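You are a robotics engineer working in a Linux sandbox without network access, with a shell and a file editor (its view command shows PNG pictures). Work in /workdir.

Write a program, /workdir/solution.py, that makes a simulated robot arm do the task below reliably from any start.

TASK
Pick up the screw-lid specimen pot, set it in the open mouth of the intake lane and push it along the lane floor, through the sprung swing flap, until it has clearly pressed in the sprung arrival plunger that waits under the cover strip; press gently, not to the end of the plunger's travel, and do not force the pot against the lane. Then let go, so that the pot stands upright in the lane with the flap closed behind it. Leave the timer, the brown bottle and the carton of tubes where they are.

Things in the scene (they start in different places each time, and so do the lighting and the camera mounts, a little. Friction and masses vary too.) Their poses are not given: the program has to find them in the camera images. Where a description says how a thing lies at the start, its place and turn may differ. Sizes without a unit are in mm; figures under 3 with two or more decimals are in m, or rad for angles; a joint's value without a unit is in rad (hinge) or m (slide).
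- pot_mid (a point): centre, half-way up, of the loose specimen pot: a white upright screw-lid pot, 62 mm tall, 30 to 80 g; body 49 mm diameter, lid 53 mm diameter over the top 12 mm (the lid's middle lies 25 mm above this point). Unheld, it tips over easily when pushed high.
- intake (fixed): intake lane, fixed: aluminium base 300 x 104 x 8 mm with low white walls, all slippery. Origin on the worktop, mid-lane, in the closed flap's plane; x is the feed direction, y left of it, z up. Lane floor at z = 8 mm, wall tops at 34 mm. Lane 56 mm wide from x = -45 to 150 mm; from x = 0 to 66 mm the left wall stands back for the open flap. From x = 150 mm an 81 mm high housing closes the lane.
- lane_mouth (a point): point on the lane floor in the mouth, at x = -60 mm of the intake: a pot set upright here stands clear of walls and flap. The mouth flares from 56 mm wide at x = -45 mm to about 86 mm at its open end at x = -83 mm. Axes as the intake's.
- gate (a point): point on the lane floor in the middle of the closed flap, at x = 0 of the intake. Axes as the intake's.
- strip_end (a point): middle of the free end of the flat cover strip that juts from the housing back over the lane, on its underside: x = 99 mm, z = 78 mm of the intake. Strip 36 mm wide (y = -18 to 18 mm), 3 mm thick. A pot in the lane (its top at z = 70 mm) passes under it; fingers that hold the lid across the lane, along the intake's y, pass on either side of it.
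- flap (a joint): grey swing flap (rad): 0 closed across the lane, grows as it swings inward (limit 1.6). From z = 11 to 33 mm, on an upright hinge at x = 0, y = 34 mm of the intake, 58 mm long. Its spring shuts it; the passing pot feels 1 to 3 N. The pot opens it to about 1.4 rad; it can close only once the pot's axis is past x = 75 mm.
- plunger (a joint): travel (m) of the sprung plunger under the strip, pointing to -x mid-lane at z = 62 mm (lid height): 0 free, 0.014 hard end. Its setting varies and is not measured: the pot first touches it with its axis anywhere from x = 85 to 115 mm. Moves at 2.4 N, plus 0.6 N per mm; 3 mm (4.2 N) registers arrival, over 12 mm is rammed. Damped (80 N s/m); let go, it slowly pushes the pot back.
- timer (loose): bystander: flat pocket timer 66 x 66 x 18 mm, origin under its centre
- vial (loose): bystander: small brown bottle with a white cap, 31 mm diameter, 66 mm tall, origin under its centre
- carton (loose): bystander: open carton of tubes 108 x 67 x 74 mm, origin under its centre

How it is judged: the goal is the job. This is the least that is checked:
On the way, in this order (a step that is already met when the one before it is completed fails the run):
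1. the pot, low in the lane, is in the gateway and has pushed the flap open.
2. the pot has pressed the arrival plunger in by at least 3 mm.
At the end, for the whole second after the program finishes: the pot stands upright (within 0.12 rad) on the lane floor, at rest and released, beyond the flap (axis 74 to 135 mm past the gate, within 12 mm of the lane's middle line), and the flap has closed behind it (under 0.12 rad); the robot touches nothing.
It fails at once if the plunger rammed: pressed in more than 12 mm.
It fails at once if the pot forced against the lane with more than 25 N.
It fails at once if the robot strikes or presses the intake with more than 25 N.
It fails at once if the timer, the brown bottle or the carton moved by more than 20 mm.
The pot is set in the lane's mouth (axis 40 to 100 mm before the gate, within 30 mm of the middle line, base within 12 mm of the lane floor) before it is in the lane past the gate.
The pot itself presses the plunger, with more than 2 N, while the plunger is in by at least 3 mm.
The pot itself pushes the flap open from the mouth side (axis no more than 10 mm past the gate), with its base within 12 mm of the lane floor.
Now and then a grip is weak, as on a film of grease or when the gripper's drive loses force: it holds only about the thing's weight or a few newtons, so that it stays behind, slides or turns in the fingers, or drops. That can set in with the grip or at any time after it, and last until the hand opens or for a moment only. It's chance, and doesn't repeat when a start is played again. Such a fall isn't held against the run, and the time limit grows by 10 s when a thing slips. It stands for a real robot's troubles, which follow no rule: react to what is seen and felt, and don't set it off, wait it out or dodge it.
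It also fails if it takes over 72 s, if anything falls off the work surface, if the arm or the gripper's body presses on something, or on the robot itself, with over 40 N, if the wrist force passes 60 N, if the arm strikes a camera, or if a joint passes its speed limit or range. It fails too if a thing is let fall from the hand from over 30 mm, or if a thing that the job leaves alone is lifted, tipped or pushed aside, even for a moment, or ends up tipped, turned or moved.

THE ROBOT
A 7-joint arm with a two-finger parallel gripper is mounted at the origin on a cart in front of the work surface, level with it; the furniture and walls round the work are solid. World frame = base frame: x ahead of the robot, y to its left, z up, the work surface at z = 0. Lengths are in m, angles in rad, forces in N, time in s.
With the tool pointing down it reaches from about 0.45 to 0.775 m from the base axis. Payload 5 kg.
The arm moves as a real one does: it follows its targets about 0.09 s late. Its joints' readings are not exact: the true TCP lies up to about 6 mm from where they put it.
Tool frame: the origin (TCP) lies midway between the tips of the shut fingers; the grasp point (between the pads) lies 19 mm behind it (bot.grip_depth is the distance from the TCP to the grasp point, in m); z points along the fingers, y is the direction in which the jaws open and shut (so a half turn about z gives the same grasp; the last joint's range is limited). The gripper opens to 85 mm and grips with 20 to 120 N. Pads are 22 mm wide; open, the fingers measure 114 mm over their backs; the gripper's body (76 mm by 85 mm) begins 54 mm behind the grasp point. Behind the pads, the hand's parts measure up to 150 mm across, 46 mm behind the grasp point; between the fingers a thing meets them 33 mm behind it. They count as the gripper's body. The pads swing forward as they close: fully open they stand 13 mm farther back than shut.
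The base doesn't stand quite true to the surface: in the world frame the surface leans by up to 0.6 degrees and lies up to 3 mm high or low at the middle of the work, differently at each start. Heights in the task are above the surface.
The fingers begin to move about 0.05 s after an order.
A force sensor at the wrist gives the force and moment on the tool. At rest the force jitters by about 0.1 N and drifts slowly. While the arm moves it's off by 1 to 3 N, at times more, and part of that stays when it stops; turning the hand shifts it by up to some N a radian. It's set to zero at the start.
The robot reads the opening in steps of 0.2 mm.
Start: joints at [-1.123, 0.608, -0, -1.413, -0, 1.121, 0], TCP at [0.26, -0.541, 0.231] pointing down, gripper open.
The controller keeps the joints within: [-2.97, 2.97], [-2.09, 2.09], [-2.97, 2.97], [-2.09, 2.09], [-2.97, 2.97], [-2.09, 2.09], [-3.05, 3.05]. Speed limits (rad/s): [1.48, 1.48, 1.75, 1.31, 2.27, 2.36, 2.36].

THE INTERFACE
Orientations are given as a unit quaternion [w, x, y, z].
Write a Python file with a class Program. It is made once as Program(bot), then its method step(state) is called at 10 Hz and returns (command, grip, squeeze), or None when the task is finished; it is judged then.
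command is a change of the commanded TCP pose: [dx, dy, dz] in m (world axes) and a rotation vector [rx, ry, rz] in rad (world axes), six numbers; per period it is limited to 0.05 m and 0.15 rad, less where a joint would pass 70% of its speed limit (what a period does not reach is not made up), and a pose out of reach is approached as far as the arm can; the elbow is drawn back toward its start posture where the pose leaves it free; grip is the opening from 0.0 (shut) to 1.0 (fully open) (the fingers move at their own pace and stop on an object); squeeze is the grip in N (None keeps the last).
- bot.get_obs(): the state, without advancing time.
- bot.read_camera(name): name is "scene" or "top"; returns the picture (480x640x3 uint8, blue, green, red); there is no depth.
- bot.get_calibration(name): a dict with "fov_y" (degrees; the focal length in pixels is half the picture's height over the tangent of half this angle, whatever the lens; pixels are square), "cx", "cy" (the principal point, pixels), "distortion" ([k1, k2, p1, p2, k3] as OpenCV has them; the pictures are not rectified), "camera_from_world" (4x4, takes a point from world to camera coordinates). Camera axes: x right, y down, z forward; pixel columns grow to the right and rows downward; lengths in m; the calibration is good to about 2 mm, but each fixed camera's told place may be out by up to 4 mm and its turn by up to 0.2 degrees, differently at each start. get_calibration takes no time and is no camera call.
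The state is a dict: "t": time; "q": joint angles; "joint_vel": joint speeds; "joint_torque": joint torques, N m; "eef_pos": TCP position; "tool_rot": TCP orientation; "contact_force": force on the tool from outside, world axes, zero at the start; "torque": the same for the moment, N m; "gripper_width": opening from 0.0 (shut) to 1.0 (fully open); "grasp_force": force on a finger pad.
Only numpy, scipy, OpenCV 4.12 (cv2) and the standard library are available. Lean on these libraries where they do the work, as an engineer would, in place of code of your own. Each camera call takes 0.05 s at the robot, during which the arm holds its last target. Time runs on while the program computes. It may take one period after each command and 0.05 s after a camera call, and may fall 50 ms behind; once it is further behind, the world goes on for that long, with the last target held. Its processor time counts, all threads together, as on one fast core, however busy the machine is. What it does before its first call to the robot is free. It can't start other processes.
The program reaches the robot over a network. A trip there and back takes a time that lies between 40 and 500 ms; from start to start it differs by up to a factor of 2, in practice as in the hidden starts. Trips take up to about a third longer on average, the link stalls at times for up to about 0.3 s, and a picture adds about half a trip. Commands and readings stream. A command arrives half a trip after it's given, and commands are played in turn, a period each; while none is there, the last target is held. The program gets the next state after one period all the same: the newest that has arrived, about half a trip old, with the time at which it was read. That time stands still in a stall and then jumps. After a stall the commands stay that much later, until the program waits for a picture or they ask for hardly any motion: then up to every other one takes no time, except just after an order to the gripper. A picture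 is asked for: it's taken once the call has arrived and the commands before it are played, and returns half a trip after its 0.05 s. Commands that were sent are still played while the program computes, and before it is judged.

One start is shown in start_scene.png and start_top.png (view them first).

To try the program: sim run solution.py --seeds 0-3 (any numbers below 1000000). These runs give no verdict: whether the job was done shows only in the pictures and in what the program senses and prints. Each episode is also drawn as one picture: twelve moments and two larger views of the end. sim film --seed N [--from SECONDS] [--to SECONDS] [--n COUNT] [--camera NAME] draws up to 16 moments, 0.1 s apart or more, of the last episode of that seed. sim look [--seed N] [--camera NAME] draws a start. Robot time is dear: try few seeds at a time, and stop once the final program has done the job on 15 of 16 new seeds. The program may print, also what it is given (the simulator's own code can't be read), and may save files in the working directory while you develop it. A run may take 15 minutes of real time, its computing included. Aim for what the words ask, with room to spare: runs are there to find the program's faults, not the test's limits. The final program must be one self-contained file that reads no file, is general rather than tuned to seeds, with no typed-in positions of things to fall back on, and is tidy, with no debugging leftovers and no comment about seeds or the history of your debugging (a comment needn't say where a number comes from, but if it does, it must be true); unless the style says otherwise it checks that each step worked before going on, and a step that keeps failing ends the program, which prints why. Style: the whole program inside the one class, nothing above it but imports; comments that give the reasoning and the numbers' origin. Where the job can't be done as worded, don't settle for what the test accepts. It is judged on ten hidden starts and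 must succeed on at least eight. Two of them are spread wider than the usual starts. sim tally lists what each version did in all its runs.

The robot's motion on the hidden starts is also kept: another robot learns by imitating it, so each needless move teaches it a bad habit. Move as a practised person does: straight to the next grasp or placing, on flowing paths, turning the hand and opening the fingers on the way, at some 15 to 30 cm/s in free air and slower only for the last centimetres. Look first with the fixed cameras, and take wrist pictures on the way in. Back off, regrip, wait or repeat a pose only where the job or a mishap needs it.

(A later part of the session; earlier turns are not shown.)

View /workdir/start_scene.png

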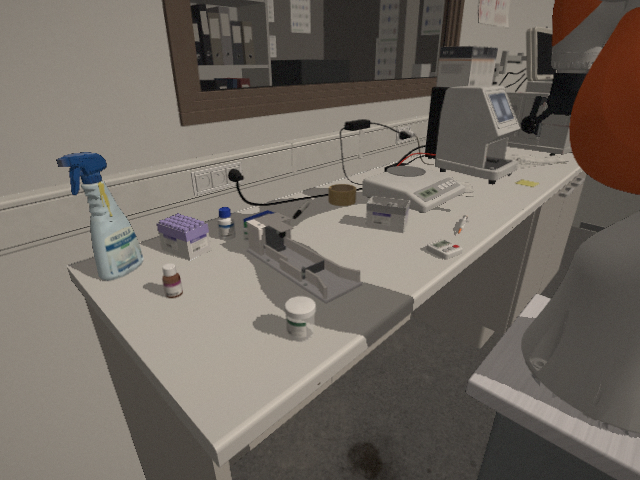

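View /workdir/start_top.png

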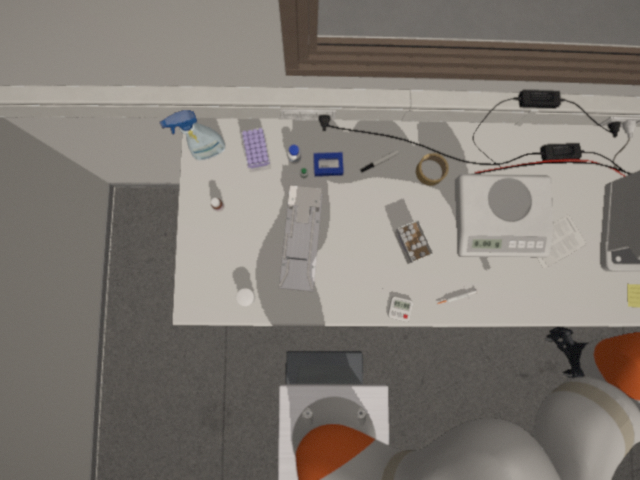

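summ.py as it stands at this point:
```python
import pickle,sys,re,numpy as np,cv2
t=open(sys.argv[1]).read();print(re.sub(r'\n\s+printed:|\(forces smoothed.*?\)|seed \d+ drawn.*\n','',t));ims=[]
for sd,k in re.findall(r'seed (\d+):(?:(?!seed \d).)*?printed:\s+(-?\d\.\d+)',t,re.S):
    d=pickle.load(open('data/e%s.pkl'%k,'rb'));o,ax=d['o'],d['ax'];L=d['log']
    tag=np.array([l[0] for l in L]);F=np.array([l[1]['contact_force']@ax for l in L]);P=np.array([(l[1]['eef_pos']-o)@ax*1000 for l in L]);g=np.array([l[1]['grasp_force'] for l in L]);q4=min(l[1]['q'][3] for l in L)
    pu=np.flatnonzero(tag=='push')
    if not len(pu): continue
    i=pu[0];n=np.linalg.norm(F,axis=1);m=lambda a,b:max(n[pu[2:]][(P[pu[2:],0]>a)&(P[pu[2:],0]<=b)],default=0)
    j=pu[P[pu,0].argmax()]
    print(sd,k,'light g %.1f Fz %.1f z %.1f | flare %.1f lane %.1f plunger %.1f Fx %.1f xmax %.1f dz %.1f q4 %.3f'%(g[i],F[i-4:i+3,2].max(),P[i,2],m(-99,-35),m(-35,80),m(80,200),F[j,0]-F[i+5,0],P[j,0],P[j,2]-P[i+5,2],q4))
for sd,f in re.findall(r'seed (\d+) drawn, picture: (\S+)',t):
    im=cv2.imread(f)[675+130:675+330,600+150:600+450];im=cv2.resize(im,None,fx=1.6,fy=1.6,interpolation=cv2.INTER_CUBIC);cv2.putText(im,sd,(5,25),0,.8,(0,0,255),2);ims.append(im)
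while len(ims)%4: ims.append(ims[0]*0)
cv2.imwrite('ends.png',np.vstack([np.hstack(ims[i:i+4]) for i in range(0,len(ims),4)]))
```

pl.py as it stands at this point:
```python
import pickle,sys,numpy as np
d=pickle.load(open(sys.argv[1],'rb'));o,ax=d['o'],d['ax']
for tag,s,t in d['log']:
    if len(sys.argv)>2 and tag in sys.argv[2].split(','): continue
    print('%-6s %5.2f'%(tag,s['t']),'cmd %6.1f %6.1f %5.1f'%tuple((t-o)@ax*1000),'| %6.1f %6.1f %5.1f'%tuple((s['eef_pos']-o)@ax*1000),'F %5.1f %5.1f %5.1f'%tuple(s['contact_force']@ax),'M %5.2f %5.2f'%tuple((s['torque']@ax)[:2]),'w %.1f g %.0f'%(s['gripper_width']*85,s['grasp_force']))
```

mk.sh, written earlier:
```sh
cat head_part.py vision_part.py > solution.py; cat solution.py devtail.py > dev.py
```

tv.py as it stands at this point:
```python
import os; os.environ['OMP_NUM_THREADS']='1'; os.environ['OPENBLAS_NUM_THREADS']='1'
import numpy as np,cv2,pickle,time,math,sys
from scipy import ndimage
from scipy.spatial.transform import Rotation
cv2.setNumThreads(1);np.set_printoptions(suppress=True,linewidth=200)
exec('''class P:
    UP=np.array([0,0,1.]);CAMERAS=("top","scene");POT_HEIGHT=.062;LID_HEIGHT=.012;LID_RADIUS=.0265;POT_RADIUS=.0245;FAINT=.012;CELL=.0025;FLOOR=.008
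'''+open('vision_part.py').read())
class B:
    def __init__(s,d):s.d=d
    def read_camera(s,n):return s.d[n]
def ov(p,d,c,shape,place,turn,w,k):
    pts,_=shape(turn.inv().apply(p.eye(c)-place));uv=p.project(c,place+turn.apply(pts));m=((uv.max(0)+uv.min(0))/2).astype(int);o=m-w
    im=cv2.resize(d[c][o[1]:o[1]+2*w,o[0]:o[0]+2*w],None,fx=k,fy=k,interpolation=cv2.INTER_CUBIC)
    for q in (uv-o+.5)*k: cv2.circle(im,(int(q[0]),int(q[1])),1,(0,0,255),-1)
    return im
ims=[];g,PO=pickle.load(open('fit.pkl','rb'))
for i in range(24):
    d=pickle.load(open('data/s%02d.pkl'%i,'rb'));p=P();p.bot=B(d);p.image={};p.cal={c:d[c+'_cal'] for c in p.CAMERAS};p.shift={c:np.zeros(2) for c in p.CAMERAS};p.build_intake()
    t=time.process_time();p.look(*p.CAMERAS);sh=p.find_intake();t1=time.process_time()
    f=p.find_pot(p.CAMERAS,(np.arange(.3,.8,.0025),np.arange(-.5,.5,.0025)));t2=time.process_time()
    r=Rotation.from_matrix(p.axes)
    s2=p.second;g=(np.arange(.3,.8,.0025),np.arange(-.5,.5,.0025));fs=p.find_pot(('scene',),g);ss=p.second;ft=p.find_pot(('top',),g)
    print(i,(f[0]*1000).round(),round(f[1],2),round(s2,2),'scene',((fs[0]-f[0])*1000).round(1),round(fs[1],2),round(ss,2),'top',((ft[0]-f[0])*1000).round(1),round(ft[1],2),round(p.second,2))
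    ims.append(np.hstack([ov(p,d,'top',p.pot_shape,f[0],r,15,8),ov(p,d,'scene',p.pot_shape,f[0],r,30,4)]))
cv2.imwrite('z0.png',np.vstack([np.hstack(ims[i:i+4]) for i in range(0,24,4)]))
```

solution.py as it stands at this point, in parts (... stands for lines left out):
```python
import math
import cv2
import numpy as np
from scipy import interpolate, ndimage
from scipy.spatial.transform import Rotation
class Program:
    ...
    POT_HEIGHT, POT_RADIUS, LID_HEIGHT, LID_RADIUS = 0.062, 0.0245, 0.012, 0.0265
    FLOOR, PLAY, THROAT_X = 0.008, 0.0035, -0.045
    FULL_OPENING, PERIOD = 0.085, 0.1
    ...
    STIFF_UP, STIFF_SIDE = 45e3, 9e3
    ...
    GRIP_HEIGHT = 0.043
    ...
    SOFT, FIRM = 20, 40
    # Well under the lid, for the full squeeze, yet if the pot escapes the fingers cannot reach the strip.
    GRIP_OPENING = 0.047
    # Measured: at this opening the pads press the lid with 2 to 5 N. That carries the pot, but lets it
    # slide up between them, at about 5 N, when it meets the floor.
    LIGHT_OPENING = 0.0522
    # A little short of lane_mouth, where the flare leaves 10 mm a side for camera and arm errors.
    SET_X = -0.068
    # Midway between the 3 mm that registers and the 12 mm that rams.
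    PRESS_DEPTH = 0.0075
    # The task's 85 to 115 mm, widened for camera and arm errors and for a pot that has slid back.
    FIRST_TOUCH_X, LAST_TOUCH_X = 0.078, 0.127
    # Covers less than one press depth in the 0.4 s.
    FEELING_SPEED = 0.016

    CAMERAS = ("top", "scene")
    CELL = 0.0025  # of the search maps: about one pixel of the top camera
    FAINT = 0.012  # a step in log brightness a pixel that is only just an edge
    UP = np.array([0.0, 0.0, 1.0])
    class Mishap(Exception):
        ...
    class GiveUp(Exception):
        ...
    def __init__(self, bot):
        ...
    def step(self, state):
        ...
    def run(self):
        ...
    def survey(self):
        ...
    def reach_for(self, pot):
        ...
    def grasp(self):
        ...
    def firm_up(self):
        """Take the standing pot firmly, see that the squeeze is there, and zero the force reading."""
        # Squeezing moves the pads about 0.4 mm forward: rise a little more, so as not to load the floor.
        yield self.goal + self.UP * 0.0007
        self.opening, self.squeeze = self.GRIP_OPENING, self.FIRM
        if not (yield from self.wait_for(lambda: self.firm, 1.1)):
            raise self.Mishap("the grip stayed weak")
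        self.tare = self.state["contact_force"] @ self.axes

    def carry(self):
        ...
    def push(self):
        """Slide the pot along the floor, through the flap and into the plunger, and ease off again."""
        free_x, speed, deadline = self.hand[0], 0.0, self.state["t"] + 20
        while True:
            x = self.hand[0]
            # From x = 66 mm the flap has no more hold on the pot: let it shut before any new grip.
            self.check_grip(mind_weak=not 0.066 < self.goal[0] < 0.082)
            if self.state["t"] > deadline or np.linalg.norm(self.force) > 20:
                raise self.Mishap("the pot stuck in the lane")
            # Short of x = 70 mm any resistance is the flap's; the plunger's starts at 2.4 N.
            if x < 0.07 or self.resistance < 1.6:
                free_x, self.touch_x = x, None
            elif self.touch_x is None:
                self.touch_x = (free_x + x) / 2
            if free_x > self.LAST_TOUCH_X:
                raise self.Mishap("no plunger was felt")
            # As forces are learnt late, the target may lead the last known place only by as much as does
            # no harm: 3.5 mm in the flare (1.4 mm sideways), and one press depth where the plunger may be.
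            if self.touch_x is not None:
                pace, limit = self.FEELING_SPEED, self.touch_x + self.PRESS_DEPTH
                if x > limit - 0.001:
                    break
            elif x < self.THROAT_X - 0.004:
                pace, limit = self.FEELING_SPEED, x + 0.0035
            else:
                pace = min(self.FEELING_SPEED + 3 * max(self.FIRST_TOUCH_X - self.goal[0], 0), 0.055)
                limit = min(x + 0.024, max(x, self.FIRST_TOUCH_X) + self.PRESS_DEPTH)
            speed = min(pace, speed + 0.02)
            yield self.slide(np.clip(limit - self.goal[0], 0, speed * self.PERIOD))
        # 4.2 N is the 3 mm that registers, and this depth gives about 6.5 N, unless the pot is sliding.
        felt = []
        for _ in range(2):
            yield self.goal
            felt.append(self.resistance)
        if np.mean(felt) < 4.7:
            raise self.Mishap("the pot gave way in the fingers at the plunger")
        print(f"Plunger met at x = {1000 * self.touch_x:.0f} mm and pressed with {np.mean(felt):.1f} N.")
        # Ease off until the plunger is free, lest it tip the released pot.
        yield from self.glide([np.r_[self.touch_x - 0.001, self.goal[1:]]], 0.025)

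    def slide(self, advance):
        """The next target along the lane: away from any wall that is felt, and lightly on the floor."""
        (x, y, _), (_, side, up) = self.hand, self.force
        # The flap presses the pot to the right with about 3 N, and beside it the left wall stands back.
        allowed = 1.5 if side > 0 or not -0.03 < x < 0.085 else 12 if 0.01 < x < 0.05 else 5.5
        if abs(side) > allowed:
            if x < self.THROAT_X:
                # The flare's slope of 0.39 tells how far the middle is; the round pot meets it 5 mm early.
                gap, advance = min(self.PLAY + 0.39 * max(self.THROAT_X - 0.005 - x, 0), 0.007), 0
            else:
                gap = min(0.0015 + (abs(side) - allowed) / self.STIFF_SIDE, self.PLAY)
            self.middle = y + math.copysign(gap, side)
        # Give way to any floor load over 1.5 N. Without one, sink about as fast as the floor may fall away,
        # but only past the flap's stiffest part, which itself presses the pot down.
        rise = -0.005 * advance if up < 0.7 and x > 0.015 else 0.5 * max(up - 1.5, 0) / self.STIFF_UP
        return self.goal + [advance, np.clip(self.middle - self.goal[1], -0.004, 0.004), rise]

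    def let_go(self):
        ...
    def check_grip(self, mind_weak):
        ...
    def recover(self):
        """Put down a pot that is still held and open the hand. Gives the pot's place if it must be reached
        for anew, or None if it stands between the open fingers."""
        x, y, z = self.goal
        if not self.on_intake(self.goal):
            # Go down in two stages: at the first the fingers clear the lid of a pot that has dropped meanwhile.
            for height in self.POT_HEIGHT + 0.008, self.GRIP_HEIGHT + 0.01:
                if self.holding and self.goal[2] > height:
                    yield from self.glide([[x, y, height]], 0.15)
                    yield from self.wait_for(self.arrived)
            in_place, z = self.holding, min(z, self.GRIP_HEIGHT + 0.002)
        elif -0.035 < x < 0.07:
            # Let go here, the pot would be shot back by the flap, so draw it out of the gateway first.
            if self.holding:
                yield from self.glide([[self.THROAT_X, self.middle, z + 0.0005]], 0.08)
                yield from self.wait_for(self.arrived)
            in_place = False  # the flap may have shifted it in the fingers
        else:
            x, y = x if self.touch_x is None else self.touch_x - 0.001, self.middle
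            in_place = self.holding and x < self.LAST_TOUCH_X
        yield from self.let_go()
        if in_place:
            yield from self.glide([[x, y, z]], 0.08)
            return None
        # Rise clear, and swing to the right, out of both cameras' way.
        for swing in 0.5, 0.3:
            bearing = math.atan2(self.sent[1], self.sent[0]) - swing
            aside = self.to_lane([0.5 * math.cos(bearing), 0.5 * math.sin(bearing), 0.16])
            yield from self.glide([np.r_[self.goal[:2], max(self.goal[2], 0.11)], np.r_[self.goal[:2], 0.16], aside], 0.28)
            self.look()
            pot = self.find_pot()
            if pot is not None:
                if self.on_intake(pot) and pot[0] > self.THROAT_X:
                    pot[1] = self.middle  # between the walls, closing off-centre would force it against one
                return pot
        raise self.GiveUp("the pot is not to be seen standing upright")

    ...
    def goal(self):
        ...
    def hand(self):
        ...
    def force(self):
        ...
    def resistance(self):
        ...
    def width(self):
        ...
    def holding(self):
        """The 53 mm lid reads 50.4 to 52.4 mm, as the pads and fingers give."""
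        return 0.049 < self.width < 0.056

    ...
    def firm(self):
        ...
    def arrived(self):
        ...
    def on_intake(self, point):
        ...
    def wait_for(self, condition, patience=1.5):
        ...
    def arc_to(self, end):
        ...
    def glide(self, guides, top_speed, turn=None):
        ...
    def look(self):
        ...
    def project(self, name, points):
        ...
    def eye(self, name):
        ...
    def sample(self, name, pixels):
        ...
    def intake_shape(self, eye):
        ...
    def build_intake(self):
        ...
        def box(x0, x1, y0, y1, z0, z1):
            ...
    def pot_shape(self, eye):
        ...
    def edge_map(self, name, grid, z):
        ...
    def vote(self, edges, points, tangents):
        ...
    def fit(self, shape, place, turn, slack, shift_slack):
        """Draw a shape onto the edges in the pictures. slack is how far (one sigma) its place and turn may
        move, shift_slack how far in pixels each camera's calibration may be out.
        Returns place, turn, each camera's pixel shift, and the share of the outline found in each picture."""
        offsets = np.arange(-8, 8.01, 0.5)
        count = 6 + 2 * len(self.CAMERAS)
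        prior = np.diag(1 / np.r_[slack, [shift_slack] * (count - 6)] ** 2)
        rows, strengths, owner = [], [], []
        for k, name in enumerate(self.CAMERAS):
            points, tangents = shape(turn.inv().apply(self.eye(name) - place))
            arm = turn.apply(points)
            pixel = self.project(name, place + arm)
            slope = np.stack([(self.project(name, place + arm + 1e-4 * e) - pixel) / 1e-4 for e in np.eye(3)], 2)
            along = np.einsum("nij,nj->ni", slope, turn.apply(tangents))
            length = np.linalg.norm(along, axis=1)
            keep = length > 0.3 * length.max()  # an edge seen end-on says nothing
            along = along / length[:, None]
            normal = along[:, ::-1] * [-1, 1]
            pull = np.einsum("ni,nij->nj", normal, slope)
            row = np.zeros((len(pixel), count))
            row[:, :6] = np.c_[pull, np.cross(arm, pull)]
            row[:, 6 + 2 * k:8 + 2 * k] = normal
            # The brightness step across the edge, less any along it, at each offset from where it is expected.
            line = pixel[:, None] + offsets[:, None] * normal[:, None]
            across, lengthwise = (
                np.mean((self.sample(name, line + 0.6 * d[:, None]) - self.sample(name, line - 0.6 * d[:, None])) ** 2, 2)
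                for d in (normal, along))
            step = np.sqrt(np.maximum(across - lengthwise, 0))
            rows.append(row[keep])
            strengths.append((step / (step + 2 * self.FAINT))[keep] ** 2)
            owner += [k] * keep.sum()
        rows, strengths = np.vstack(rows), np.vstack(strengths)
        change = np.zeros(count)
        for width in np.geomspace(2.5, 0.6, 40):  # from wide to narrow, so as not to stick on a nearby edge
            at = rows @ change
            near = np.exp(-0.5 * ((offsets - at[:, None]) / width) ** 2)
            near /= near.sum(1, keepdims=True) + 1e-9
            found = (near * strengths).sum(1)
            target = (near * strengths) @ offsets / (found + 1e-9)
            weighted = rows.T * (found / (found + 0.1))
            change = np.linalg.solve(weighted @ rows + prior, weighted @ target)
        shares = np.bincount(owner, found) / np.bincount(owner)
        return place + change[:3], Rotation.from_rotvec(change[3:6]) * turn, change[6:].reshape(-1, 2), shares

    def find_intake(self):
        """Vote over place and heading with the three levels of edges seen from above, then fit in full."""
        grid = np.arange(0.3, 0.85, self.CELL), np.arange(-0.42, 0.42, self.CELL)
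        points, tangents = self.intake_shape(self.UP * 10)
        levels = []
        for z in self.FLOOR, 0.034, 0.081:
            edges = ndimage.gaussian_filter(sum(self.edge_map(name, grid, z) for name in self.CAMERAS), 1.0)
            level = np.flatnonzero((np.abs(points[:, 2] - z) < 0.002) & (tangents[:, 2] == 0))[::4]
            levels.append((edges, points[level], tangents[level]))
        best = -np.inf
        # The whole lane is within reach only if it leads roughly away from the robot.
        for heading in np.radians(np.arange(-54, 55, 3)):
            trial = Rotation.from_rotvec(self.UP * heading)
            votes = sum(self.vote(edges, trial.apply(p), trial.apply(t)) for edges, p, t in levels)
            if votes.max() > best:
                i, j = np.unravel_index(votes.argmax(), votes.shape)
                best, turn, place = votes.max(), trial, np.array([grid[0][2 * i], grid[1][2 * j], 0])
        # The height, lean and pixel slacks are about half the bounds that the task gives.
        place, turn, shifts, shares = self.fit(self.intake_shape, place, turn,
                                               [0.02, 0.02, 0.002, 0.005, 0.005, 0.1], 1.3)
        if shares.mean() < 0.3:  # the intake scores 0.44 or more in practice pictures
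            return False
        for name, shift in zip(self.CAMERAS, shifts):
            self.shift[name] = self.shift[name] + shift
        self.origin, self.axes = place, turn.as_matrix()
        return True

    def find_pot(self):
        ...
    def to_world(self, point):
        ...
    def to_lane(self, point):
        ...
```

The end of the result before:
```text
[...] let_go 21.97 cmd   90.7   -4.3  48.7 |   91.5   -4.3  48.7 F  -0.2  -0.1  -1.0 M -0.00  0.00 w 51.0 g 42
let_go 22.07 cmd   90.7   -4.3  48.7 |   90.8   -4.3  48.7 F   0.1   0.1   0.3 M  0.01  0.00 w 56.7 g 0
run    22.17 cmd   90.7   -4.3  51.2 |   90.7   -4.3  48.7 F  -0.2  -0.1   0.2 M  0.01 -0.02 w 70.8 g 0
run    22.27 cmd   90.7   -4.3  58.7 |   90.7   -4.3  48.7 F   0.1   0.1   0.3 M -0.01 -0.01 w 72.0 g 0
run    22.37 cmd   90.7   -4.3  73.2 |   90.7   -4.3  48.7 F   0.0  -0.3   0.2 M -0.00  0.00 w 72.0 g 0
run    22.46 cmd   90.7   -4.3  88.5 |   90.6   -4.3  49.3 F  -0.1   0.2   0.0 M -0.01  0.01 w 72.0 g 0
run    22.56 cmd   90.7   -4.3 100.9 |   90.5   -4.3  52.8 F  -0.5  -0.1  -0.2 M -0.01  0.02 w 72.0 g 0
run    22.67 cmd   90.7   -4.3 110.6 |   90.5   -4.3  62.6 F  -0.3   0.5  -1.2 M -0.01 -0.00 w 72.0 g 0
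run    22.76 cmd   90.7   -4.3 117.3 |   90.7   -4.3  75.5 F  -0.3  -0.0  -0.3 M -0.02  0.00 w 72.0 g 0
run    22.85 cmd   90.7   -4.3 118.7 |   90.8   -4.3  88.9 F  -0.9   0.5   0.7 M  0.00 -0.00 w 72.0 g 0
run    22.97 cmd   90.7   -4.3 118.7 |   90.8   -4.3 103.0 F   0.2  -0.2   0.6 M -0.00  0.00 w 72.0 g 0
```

```bash
cd /workdir; python3 - <<'E'
s=open('head_part.py').read()
def rep(a,b):
    global s
    assert a in s,a
    s=s.replace(a,b)
rep("no harm: 3.5 mm in the flare (1.4 mm sideways)","no harm: 5 mm in the flare (2 mm sideways)")
rep("self.FEELING_SPEED, x + 0.0035","0.75 * self.FEELING_SPEED, x + 0.005")
rep("""        rise = -0.005 * advance if up < 0.7 and x > 0.015 else 0.5 * max(up - 1.5, 0) / self.STIFF_UP
""","""        # The lift for the flare is given back over the 20 mm between the throat and the flap.
        sink = self.FLARE_LIFT / 0.02 if 0 < self.goal[0] - self.THROAT_X < 0.02 else 0.005 if x > 0.015 else 0
        rise = -sink * advance if up < 0.7 else 0.5 * max(up - 1.5, 0) / self.STIFF_UP
""")
rep("""        yield self.goal + self.UP * 0.0007
""","""        yield self.goal + self.UP * (0.0007 + (self.FLARE_LIFT if self.goal[0] < self.THROAT_X else 0))
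""")
rep("""    # Midway between the 3 mm""","""    # A pot that meets the flared wall tips a little; this much room under it keeps it from wedging on the floor.
    FLARE_LIFT = 0.0005
    # Midway between the 3 mm""")
open('head_part.py','w').write(s)
E
sh mk.sh; sim run dev.py --seeds 17 > r.log; sim run dev.py --seeds 14 >> r.log; python3 summ.py r.log;  python3 pl.py data/e0.082293.pkl reach_,carry,grasp | head -62 | tail -52
```

```text
seed 17: ran (17.8 s, 0.28 s of it while the program computed)
  peaks : {'wrist_N': 12.99, 'joint_speed': 0.42}
    0.082293
    Plunger met at x = 93 mm and pressed with 6.2 N.
    Done: the pot has pressed the plunger and is released behind the flap.
    middle -0.004238155740686404 touch 0.09297885927673619
1 run
seed 14: ran (18.09 s, 0.21 s of it while the program computed)
  peaks : {'wrist_N': 9.65, 'joint_speed': 0.43}
    0.085855
    Plunger met at x = 101 mm and pressed with 6.7 N.
    Done: the pot has pressed the plunger and is released behind the flap.
    middle -0.006212303332133358 touch 0.1005346496351496
1 run

17 0.082293 light g 41.6 Fz 5.4 z 47.2 | flare 10.7 lane 13.4 plunger 11.2 Fx -7.2 xmax 100.0 dz 0.7 q4 -1.967
14 0.085855 light g 41.7 Fz 4.3 z 47.2 | flare 6.4 lane 9.8 plunger 9.6 Fx -7.0 xmax 107.4 dz 0.0 q4 -2.038
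push    8.32 cmd  -64.4    0.0  47.2 |  -68.0    0.0  47.2 F  -0.2  -0.3   0.0 M -0.00 -0.00 w 51.0 g 42
push    8.43 cmd  -63.2   -0.0  47.2 |  -68.0   -0.0  47.2 F  -0.5  -0.7  -0.1 M -0.02  0.03 w 51.0 g 42
push    8.53 cmd  -62.0   -0.0  47.2 |  -67.0   -0.0  47.2 F  -0.2  -0.1  -0.0 M -0.02 -0.01 w 51.0 g 42
push    8.62 cmd  -60.9    0.0  47.2 |  -65.9   -0.0  47.2 F  -0.3  -0.4  -0.3 M  0.00 -0.02 w 51.0 g 42
push    8.72 cmd  -59.7    0.0  47.2 |  -64.6   -0.0  47.2 F  -0.2   0.5  -0.1 M -0.01 -0.01 w 51.0 g 42
push    8.82 cmd  -58.5    0.0  47.2 |  -63.5    0.0  47.2 F  -0.5   0.5  -0.2 M -0.00 -0.01 w 51.0 g 42
push    8.92 cmd  -57.4   -0.0  47.2 |  -62.4    0.0  47.2 F  -0.6  -0.2  -0.4 M  0.01 -0.01 w 51.0 g 42
push    9.03 cmd  -56.2   -0.0  47.2 |  -61.1   -0.0  47.2 F  -0.1  -0.5  -0.5 M  0.02 -0.00 w 51.0 g 42
push    9.12 cmd  -55.0   -0.0  47.2 |  -60.0   -0.0  47.2 F   0.0  -0.3  -0.2 M  0.01 -0.00 w 51.0 g 42
push    9.22 cmd  -53.9   -0.0  47.2 |  -58.9   -0.0  47.2 F  -0.3   0.3  -0.6 M -0.03 -0.02 w 51.0 g 42
push    9.32 cmd  -52.7   -0.0  47.2 |  -57.7   -0.0  47.2 F   0.1   0.1  -0.4 M -0.01 -0.01 w 51.0 g 42
push    9.43 cmd  -51.5   -0.0  47.2 |  -56.4    0.0  47.2 F  -0.4  -0.4  -0.0 M -0.00 -0.00 w 51.0 g 42
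push    9.52 cmd  -50.3   -0.0  47.2 |  -55.3    0.0  47.2 F  -0.4   0.1  -0.6 M -0.03 -0.03 w 51.0 g 42
push    9.62 cmd  -49.1   -0.0  47.2 |  -54.1    0.0  47.2 F  -0.5  -0.2  -1.0 M  0.01 -0.01 w 51.0 g 42
push    9.72 cmd  -49.1   -4.0  47.2 |  -53.0   -0.1  47.2 F  -1.8  -2.4  -0.8 M -0.39  0.27 w 51.0 g 42
push    9.82 cmd  -49.1   -4.5  47.2 |  -52.0   -0.2  47.1 F  -3.2  -4.4   0.8 M -0.95  0.63 w 51.0 g 42
push    9.93 cmd  -49.1   -4.3  47.2 |  -50.9   -0.4  47.2 F  -5.5  -7.0   5.8 M -1.57  1.17 w 51.0 g 42
push   10.02 cmd  -49.1   -4.2  47.3 |  -50.0   -0.7  47.2 F  -5.3  -6.8   4.9 M -1.58  1.02 w 51.0 g 42
push   10.11 cmd  -47.9   -4.2  47.3 |  -49.2   -2.7  47.2 F  -0.0  -0.0  -0.5 M -0.04 -0.01 w 51.0 g 42
push   10.22 cmd  -46.7   -4.2  47.3 |  -49.1   -4.3  47.2 F  -0.2  -0.3   0.1 M -0.04 -0.03 w 51.0 g 42
push   10.32 cmd  -45.5   -4.2  47.3 |  -49.1   -4.3  47.2 F  -0.3   0.1  -0.3 M -0.02 -0.01 w 51.0 g 42
push   10.43 cmd  -44.3   -4.2  47.3 |  -49.0   -4.2  47.3 F  -0.6  -0.0  -0.3 M -0.01 -0.01 w 51.0 g 42
push   10.52 cmd  -41.1   -4.2  47.2 |  -48.2   -4.2  47.3 F  -0.0  -0.4  -0.4 M  0.02 -0.01 w 51.0 g 42
push   10.61 cmd  -35.9   -4.2  47.1 |  -47.1   -4.2  47.3 F   0.0  -0.4  -0.2 M  0.01 -0.00 w 51.0 g 42
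push   10.72 cmd  -30.4   -4.2  46.9 |  -45.7   -4.2  47.3 F  -0.1   0.0  -0.2 M -0.01 -0.01 w 51.0 g 42
push   10.82 cmd  -24.9   -4.2  46.8 |  -44.4   -4.2  47.3 F  -0.8   0.0  -0.1 M -0.01  0.02 w 51.0 g 42
push   10.92 cmd  -19.4   -4.2  46.8 |  -41.9   -4.2  47.2 F  -0.8  -0.2  -0.0 M  0.02  0.04 w 51.0 g 42
push   11.02 cmd  -13.9   -4.2  46.8 |  -37.3   -4.2  47.1 F   0.1   0.4  -0.0 M -0.02  0.02 w 51.0 g 42
push   11.11 cmd   -8.4   -4.2  46.8 |  -32.3   -4.2  47.0 F  -0.0   0.0  -0.3 M -0.01  0.01 w 51.0 g 42
push   11.22 cmd   -2.9   -4.2  46.8 |  -25.9   -4.2  46.8 F  -0.8  -0.4   1.7 M  0.02  0.06 w 51.0 g 42
push   11.32 cmd    2.6   -4.2  46.8 |  -21.0   -4.3  46.8 F  -3.0  -0.4   5.6 M  0.03  0.54 w 51.0 g 42
push   11.43 cmd    8.1   -4.2  46.9 |  -15.1   -4.3  46.9 F  -3.8  -1.1   7.8 M -0.01  0.75 w 51.0 g 42
push   11.51 cmd   13.5   -4.2  47.0 |  -10.5   -4.3  46.9 F  -4.9  -0.5  10.5 M -0.14  0.91 w 51.0 g 42
push   11.62 cmd   19.0   -4.2  47.1 |   -4.6   -4.4  47.0 F  -6.0  -2.2  11.6 M -0.30  1.06 w 51.0 g 43
push   11.72 cmd   24.5   -4.2  47.2 |    1.4   -4.4  47.0 F  -5.4  -3.3  11.8 M -0.51  1.09 w 51.0 g 43
push   11.82 cmd   30.0   -4.2  47.3 |    6.9   -4.5  47.1 F  -4.7  -3.3  10.0 M -0.62  0.96 w 51.0 g 43
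push   11.93 cmd   35.5   -4.2  47.4 |   12.4   -4.5  47.2 F  -4.0  -2.6   8.4 M -0.69  0.78 w 51.0 g 42
push   12.02 cmd   41.0   -4.2  47.5 |   17.4   -4.5  47.2 F  -3.3  -3.5   7.0 M -0.65  0.61 w 51.0 g 42
push   12.11 cmd   46.5   -4.2  47.5 |   22.5   -4.5  47.3 F  -2.3  -3.5   5.0 M -0.62  0.49 w 51.0 g 42
push   12.22 cmd   52.0   -4.2  47.5 |   28.9   -4.5  47.4 F  -1.8  -3.0   2.8 M -0.58  0.39 w 51.0 g 42
push   12.32 cmd   57.5   -4.2  47.5 |   34.0   -4.4  47.4 F  -1.6  -2.3   2.2 M -0.52  0.29 w 51.0 g 42
push   12.43 cmd   63.0   -4.2  47.5 |   39.9   -4.4  47.5 F  -1.8  -2.4   1.3 M -0.47  0.21 w 51.0 g 42
push   12.53 cmd   68.5   -4.2  47.5 |   45.4   -4.4  47.5 F  -1.3  -1.7   1.5 M -0.42  0.21 w 51.0 g 42
push   12.62 cmd   72.9   -4.2  47.5 |   50.5   -4.4  47.5 F  -1.8  -1.8   2.1 M -0.40  0.19 w 51.0 g 42
push   12.72 cmd   76.1   -4.2  47.5 |   56.4   -4.4  47.6 F  -1.0  -1.2   2.5 M -0.35  0.19 w 51.0 g 42
push   12.82 cmd   78.2   -4.2  47.6 |   62.0   -4.4  47.6 F  -0.4  -1.5   2.8 M -0.32  0.16 w 51.0 g 42
push   12.93 cmd   79.8   -4.2  47.6 |   67.4   -4.4  47.6 F  -0.3  -1.9   3.7 M -0.34  0.07 w 51.0 g 42
push   13.02 cmd   81.4   -4.2  47.6 |   71.8   -4.4  47.7 F   0.6  -2.2   3.8 M -0.32  0.00 w 51.0 g 42
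push   13.12 cmd   83.0   -4.2  47.6 |   75.3   -4.4  47.7 F   0.7  -2.1   3.7 M -0.33 -0.11 w 51.0 g 42
push   13.22 cmd   84.6   -4.2  47.6 |   77.8   -4.4  47.7 F   0.7  -1.0   2.4 M -0.07 -0.02 w 51.0 g 42
push   13.32 cmd   86.2   -4.2  47.7 |   79.6   -4.3  47.7 F  -1.0  -0.5   4.4 M  0.06  0.16 w 51.0 g 42
push   13.41 cmd   87.8   -4.2  47.7 |   80.9   -4.2  47.7 F  -1.2  -0.7   3.9 M  0.06  0.15 w 51.0 g 42
```

```bash
cd /workdir; python3 - <<'E'
s=open('head_part.py').read()
a=s.index("        # Give way to any floor load");b=s.index("        return self.goal + [advance")
s=s[:a]+'''        if up > 0.7:  # on the floor: give way to any load over 1.5 N
            rise = 0.5 * max(up - 1.5, 0) / self.STIFF_UP
        elif 0 < self.goal[0] - self.THROAT_X < 0.02:  # give back half the lift; the flap presses down the rest
            rise = -0.5 * self.FLARE_LIFT * advance / 0.02
        else:  # past the flap's stiffest part, sink about as fast as the floor may fall away
            rise = -0.005 * advance * (x > 0.015)
'''+s[b:]
s=s.replace("# A pot that meets the flared wall tips a little; this much room under it keeps it from wedging on the floor.","# A pot that meets the flared wall tips a little; this room under it keeps it from wedging on the floor.")
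s=s.replace("""            yield from self.glide([np.r_[self.goal[:2], max(self.goal[2], 0.11)], np.r_[self.goal[:2], 0.16], aside], 0.28)
""","""            x, y, z = self.goal
            yield from self.glide([[x, y, max(z, 0.11)], [x, y, 0.16], aside], 0.28)
""")
s=s.replace("""            x, y = x if self.touch_x is None else self.touch_x - 0.001, self.middle
""","""            y = self.middle
            if self.touch_x is not None:  # the plunger will push the pot back to where it met it
                x = self.touch_x - 0.001
""")
s=s.replace("The 53 mm lid reads 50.4 to 52.4 mm, as the pads and fingers give.","Measured: the 53 mm lid reads 50.4 to 52.4 mm, as the pads and fingers give.")
open('head_part.py','w').write(s)
v=open('vision_part.py').read()
v=v.replace('then fit in full."""','then fit in full.\n        Sets the intake\'s frame, and tells whether it was found."""').replace("The height, lean and pixel slacks are about half the bounds that the task gives.","The slacks in height, lean and pixels are typical errors within the bounds that the task gives.")
v=v.replace("""            across, lengthwise = (
                np.mean((self.sample(name, line + 0.6 * d[:, None]) - self.sample(name, line - 0.6 * d[:, None])) ** 2, 2)
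                for d in (normal, along))
""","""            across, lengthwise = (np.mean((self.sample(name, line + d) - self.sample(name, line - d)) ** 2, 2)
                                  for d in (0.6 * normal[:, None], 0.6 * along[:, None]))
""")
open('vision_part.py','w').write(v)
E
sh mk.sh; awk 'length>120' solution.py; sed -n 1,300p solution.py; sim run solution.py --seeds 100-107 > r.log; python3 summ.py r.log
```

View /workdir/ends.png

```text
import math

import cv2
import numpy as np
from scipy import interpolate, ndimage
from scipy.spatial.transform import Rotation


class Program:
    """Feeds the specimen pot into the intake lane.

    The two fixed cameras place the intake and the pot to within a few mm. The lane leaves only 3.5 mm a
    side, so floor, walls and plunger are then found by feel. The job is a generator that yields one TCP
    target a period, in the intake's frame. Lengths are in m and forces in N.
    """

    # From the task.
    POT_HEIGHT, POT_RADIUS, LID_HEIGHT, LID_RADIUS = 0.062, 0.0245, 0.012, 0.0265
    FLOOR, PLAY, THROAT_X = 0.008, 0.0035, -0.045
    FULL_OPENING, PERIOD = 0.085, 0.1

    # Measured on the robot: with the pot held firmly the arm yields 1 mm to 45 N upward or 9 N sideways,
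    # and a force is answered only about 0.4 s after it arose.
    STIFF_UP, STIFF_SIDE = 45e3, 9e3

    # TCP above the pot's base: the pads cover the whole lid, and the tips pass over walls and hinge post.
    GRIP_HEIGHT = 0.043
    # Closing swings the pads forward and presses the pot down, so close softly and firm up once it is free.
    SOFT, FIRM = 20, 40
    # Well under the lid, for the full squeeze, yet if the pot escapes the fingers cannot reach the strip.
    GRIP_OPENING = 0.047
    # Measured: at this opening the pads press the lid with 2 to 5 N. That carries the pot, but lets it
    # slide up between them, at about 5 N, when it meets the floor.
    LIGHT_OPENING = 0.0522
    # A little short of lane_mouth, where the flare leaves 10 mm a side for camera and arm errors.
    SET_X = -0.068
    # A pot that meets the flared wall tips a little; this room under it keeps it from wedging on the floor.
    FLARE_LIFT = 0.0005
    # Midway between the 3 mm that registers and the 12 mm that rams.
    PRESS_DEPTH = 0.0075
    # The task's 85 to 115 mm, widened for camera and arm errors and for a pot that has slid back.
    FIRST_TOUCH_X, LAST_TOUCH_X = 0.078, 0.127
    # Covers less than one press depth in the 0.4 s.
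    FEELING_SPEED = 0.016

    CAMERAS = ("top", "scene")
    CELL = 0.0025  # of the search maps: about one pixel of the top camera
    FAINT = 0.012  # a step in log brightness a pixel that is only just an edge
    UP = np.array([0.0, 0.0, 1.0])

    class Mishap(Exception):
        """Something that a new grip may put right."""

    class GiveUp(Exception):
        """Something that ends the job."""

    def __init__(self, bot):
        self.bot = bot
        self.cal = {name: bot.get_calibration(name) for name in self.CAMERAS}
        self.shift = {name: np.zeros(2) for name in self.CAMERAS}
        self.image = {}
        self.build_intake()
        self.origin, self.axes = np.zeros(3), np.eye(3)
        self.state = self.sent = self.sent_turn = self.turn = None
        self.opening, self.squeeze = self.FULL_OPENING, self.SOFT
        self.tare = np.zeros(3)
        self.middle = 0.0  # the y at which the hand has the pot in the middle of the lane
        self.touch_x = None  # the x at which the hand has the pot just touching the plunger
        self.job = self.run()

    def step(self, state):
        self.state = state
        if self.sent is None:
            self.sent = np.array(state["eef_pos"])
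            self.sent_turn = self.turn = Rotation.from_quat(np.roll(state["tool_rot"], -1))
        try:
            target = self.to_world(next(self.job))
        except StopIteration:
            return None
        except self.GiveUp as why:
            print(f"Stopped: {why}.")
            return None
        command = np.r_[target - self.sent, (self.turn * self.sent_turn.inv()).as_rotvec()]
        self.sent, self.sent_turn = target, self.turn
        return command, self.opening / self.FULL_OPENING, self.squeeze

    # ------------------------------------------------------------------ the job

    def run(self):
        pot = self.survey()
        for _ in range(7):
            if pot is not None:
                yield from self.reach_for(pot)
            self.touch_x = None
            try:
                yield from self.grasp()
                if not self.on_intake(self.goal):
                    yield from self.carry()
                yield from self.push()
            except self.Mishap as what:
                print(f"At {self.state['t']:.1f} s {what}.")
                pot = yield from self.recover()
            else:
                yield from self.let_go()
                yield from self.glide([self.goal + self.UP * 0.07], 0.2)
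                print("Done: the pot has pressed the plunger and is released behind the flap.")
                return
        raise self.GiveUp("seven grips did not get the pot to the plunger")

    def survey(self):
        """Find the intake and the pot while the arm is still out of the pictures."""
        for _ in range(3):
            self.look()
            if self.find_intake():
                pot = self.find_pot()
                if pot is not None:
                    return pot
        raise self.GiveUp("the cameras do not show both the intake and the upright pot")

    def reach_for(self, pot):
        """Swing over everything on the bench (81 mm at most) and come down round the lid."""
        grip = pot + self.UP * self.GRIP_HEIGHT
        # The jaws lie across the lane from the start, so the pot need not be turned. The elbow's limit keeps
        # the wrist 0.41 m from the base axis; where the pot's way comes nearer than 0.43 m, tilt the hand
        # (0.3 m long) about the jaws' axis, which makes no odds to a grip on a cylinder.
        way = np.linspace(self.to_world(pot), self.to_world([self.SET_X, 0, 0]), 10)
        tilt = np.clip((0.43 - np.hypot(way[:, 0], way[:, 1]).min()) / 0.3, 0, 0.15)
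        heading = math.atan2(self.axes[1, 0], self.axes[0, 0])
        self.opening = self.FULL_OPENING
        yield from self.glide([*self.arc_to(grip + self.UP * 0.11), grip + self.UP * 0.05, grip], 0.3,
                              Rotation.from_euler("ZYX", [heading, tilt, np.pi]))

    def grasp(self):
        self.opening, self.squeeze = self.GRIP_OPENING, self.SOFT
        yield from self.wait_for(lambda: self.state["grasp_force"] > 0.5 * self.SOFT or self.width < 0.049)
        if not self.holding:
            raise self.Mishap("the fingers missed the lid")
        if np.linalg.norm(self.hand - self.goal) > 0.003:  # motion that the controller cut is not made up
            self.sent = np.array(self.state["eef_pos"])
        yield from self.firm_up()

    def firm_up(self):
        """Take the standing pot firmly, see that the squeeze is there, and zero the force reading."""
        # Squeezing moves the pads about 0.4 mm forward: rise a little more, so as not to load the floor.
        yield self.goal + self.UP * (0.0007 + (self.FLARE_LIFT if self.goal[0] < self.THROAT_X else 0))
        self.opening, self.squeeze = self.GRIP_OPENING, self.FIRM
        if not (yield from self.wait_for(lambda: self.firm, 1.1)):
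            raise self.Mishap("the grip stayed weak")
        self.tare = self.state["contact_force"] @ self.axes

    def carry(self):
        """Lift the pot, rising on the way, cross the flared wall and set it on the floor of the mouth."""
        start = self.goal
        over = self.GRIP_HEIGHT + 0.052  # 18 mm over the walls, in case the pot has sunk in the fingers
        mouth = np.array([self.SET_X, self.middle, over])
        floor = np.r_[mouth[:2], self.FLOOR + self.GRIP_HEIGHT]
        # Be at full height 0.1 m from the middle line, before the pot's edge comes to the intake.
        spare = max(abs(start[1]) - 0.1, 0)
        lifted = np.r_[start[:2], max(over - 0.4 * spare, start[2] + 0.03)]
        risen = np.r_[start[:2] + (mouth - start)[:2] * max(spare / (spare + 0.1), 0.15), over]
        wall = mouth + [0, math.copysign(0.035, start[1]), 0]
        # Bench lean and arm errors leave the floor's height unsure by some mm, and the arm is too stiff to
        # feel for it. So aim 5 mm under it, and hold the pot lightly for the last stretch.
        for target in self.glide([start + self.UP * 0.01, lifted, risen, wall, mouth,
                                  floor + self.UP * 0.018, floor - self.UP * 0.005], 0.24):
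            if self.opening == self.GRIP_OPENING:
                # Close to the intake, the mouth is the safest place to put down a weakly held pot.
                self.check_grip(mind_weak=abs(target[1]) > 0.1)
                if np.linalg.norm(target - floor) < 0.009:
                    self.opening = self.LIGHT_OPENING
            yield target
        yield from self.wait_for(self.arrived)
        if self.force[2] < 1.5:  # no floor yet
            yield from self.glide([self.goal - self.UP * 0.003], 0.03)
        yield from self.firm_up()

    def push(self):
        """Slide the pot along the floor, through the flap and into the plunger, and ease off again."""
        free_x, speed, deadline = self.hand[0], 0.0, self.state["t"] + 20
        while True:
            x = self.hand[0]
            # From x = 66 mm the flap has no more hold on the pot: let it shut before any new grip.
            self.check_grip(mind_weak=not 0.066 < self.goal[0] < 0.082)
            if self.state["t"] > deadline or np.linalg.norm(self.force) > 20:
                raise self.Mishap("the pot stuck in the lane")
            # Short of x = 70 mm any resistance is the flap's; the plunger's starts at 2.4 N.
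            if x < 0.07 or self.resistance < 1.6:
                free_x, self.touch_x = x, None
            elif self.touch_x is None:
                self.touch_x = (free_x + x) / 2
            if free_x > self.LAST_TOUCH_X:
                raise self.Mishap("no plunger was felt")
            # As forces are learnt late, the target may lead the last known place only by as much as does
            # no harm: 5 mm in the flare (2 mm sideways), and one press depth where the plunger may be.
            if self.touch_x is not None:
                pace, limit = self.FEELING_SPEED, self.touch_x + self.PRESS_DEPTH
                if x > limit - 0.001:
                    break
            elif x < self.THROAT_X - 0.004:
                pace, limit = 0.75 * self.FEELING_SPEED, x + 0.005
            else:
                pace = min(self.FEELING_SPEED + 3 * max(self.FIRST_TOUCH_X - self.goal[0], 0), 0.055)
                limit = min(x + 0.024, max(x, self.FIRST_TOUCH_X) + self.PRESS_DEPTH)
            speed = min(pace, speed + 0.02)
            yield self.slide(np.clip(limit - self.goal[0], 0, speed * self.PERIOD))
        # 4.2 N is the 3 mm that registers, and this depth gives about 6.5 N, unless the pot is sliding.
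        felt = []
        for _ in range(2):
            yield self.goal
            felt.append(self.resistance)
        if np.mean(felt) < 4.7:
            raise self.Mishap("the pot gave way in the fingers at the plunger")
        print(f"Plunger met at x = {1000 * self.touch_x:.0f} mm and pressed with {np.mean(felt):.1f} N.")
        # Ease off until the plunger is free, lest it tip the released pot.
        yield from self.glide([np.r_[self.touch_x - 0.001, self.goal[1:]]], 0.025)

    def slide(self, advance):
        """The next target along the lane: away from any wall that is felt, and lightly on the floor."""
        (x, y, _), (_, side, up) = self.hand, self.force
        # The flap presses the pot to the right with about 3 N, and beside it the left wall stands back.
        allowed = 1.5 if side > 0 or not -0.03 < x < 0.085 else 12 if 0.01 < x < 0.05 else 5.5
        if abs(side) > allowed:
            if x < self.THROAT_X:
                # The flare's slope of 0.39 tells how far the middle is; the round pot meets it 5 mm early.
                gap, advance = min(self.PLAY + 0.39 * max(self.THROAT_X - 0.005 - x, 0), 0.007), 0
            else:
                gap = min(0.0015 + (abs(side) - allowed) / self.STIFF_SIDE, self.PLAY)
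            self.middle = y + math.copysign(gap, side)
        if up > 0.7:  # on the floor: give way to any load over 1.5 N
            rise = 0.5 * max(up - 1.5, 0) / self.STIFF_UP
        elif 0 < self.goal[0] - self.THROAT_X < 0.02:  # give back half the lift; the flap presses down the rest
            rise = -0.5 * self.FLARE_LIFT * advance / 0.02
        else:  # past the flap's stiffest part, sink about as fast as the floor may fall away
            rise = -0.005 * advance * (x > 0.015)
        return self.goal + [advance, np.clip(self.middle - self.goal[1], -0.004, 0.004), rise]

    def let_go(self):
        self.opening = 0.072
        if not (yield from self.wait_for(lambda: self.width > 0.058)):
            raise self.GiveUp("the fingers do not open")

    # ------------------------------------------------------------------ mishaps

    def check_grip(self, mind_weak):
        if not self.holding:
            raise self.Mishap("the pot slipped out of the fingers")
        if mind_weak and not self.firm:
            raise self.Mishap("the grip went weak")

    def recover(self):
        """Put down a pot that is still held and open the hand. Gives the pot's place if it must be reached
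        for anew, or None if it stands between the open fingers."""
        x, y, z = self.goal
        if not self.on_intake(self.goal):
            # Go down in two stages: at the first the fingers clear the lid of a pot that has dropped meanwhile.
            for height in self.POT_HEIGHT + 0.008, self.GRIP_HEIGHT + 0.01:
                if self.holding and self.goal[2] > height:
                    yield from self.glide([[x, y, height]], 0.15)
                    yield from self.wait_for(self.arrived)
            in_place, z = self.holding, min(z, self.GRIP_HEIGHT + 0.002)
        elif -0.035 < x < 0.07:
            # Let go here, the pot would be shot back by the flap, so draw it out of the gateway first.
            if self.holding:
                yield from self.glide([[self.THROAT_X, self.middle, z + 0.0005]], 0.08)
                yield from self.wait_for(self.arrived)
            in_place = False  # the flap may have shifted it in the fingers
        else:
            y = self.middle
            if self.touch_x is not None:  # the plunger will push the pot back to where it met it
                x = self.touch_x - 0.001
            in_place = self.holding and x < self.LAST_TOUCH_X
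        yield from self.let_go()
        if in_place:
            yield from self.glide([[x, y, z]], 0.08)
            return None
        # Rise clear, and swing to the right, out of both cameras' way.
        for swing in 0.5, 0.3:
            bearing = math.atan2(self.sent[1], self.sent[0]) - swing
            aside = self.to_lane([0.5 * math.cos(bearing), 0.5 * math.sin(bearing), 0.16])
            x, y, z = self.goal
            yield from self.glide([[x, y, max(z, 0.11)], [x, y, 0.16], aside], 0.28)
            self.look()
            pot = self.find_pot()
            if pot is not None:
                if self.on_intake(pot) and pot[0] > self.THROAT_X:
                    pot[1] = self.middle  # between the walls, closing off-centre would force it against one
                return pot
        raise self.GiveUp("the pot is not to be seen standing upright")

    # ------------------------------------------------------------------ moving and feeling

    @property
    def goal(self):
        """The last target sent."""
        return self.to_lane(self.sent)

    @property
    def hand(self):
        return self.to_lane(self.state["eef_pos"])

seed 100: ran (18.54 s, 0.72 s of it while the program computed)
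  peaks : {'wrist_N': 6.88, 'joint_speed': 0.57}
    Plunger met at x = 118 mm and pressed with 6.2 N.
    Done: the pot has pressed the plunger and is released behind the flap.
seed 101: ran (19.88 s, 0.42 s of it while the program computed)
  peaks : {'wrist_N': 15.43, 'joint_speed': 0.42}
    Plunger met at x = 103 mm and pressed with 5.8 N.
    Done: the pot has pressed the plunger and is released behind the flap.
seed 102: ran (21.63 s, 0.47 s of it while the program computed)
  peaks : {'wrist_N': 9.73, 'joint_speed': 0.46}
    At 6.5 s the grip stayed weak.
    Plunger met at x = 113 mm and pressed with 5.8 N.
    Done: the pot has pressed the plunger and is released behind the flap.
seed 103: ran (18.49 s, 0.27 s of it while the program computed)
  peaks : {'wrist_N': 10.45, 'joint_speed': 0.44}
    At 8.0 s the grip went weak.
    Plunger met at x = 92 mm and pressed with 6.7 N.
    Done: the pot has pressed the plunger and is released behind the flap.
seed 104: ran (17.37 s, 0.71 s of it while the program computed)
  peaks : {'wrist_N': 9.64, 'joint_speed': 0.43}
    Plunger met at x = 101 mm and pressed with 6.0 N.
    Done: the pot has pressed the plunger and is released behind the flap.
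seed 105: ran (20.22 s, 0.34 s of it while the program computed)
  peaks : {'wrist_N': 10.62, 'joint_speed': 0.44}
    At 7.7 s the grip went weak.
    Plunger met at x = 110 mm and pressed with 6.1 N.
    Done: the pot has pressed the plunger and is released behind the flap.
seed 106: ran (18.57 s, 0.76 s of it while the program computed)
  peaks : {'wrist_N': 10.61, 'joint_speed': 0.45}
    Plunger met at x = 88 mm and pressed with 6.6 N.
    Done: the pot has pressed the plunger and is released behind the flap.
seed 107: ran (17.87 s, 0.34 s of it while the program computed)
  peaks : {'wrist_N': 9.83, 'joint_speed': 0.38}
    Plunger met at x = 95 mm and pressed with 5.5 N.
    Done: the pot has pressed the plunger and is released behind the flap.
8 run
```

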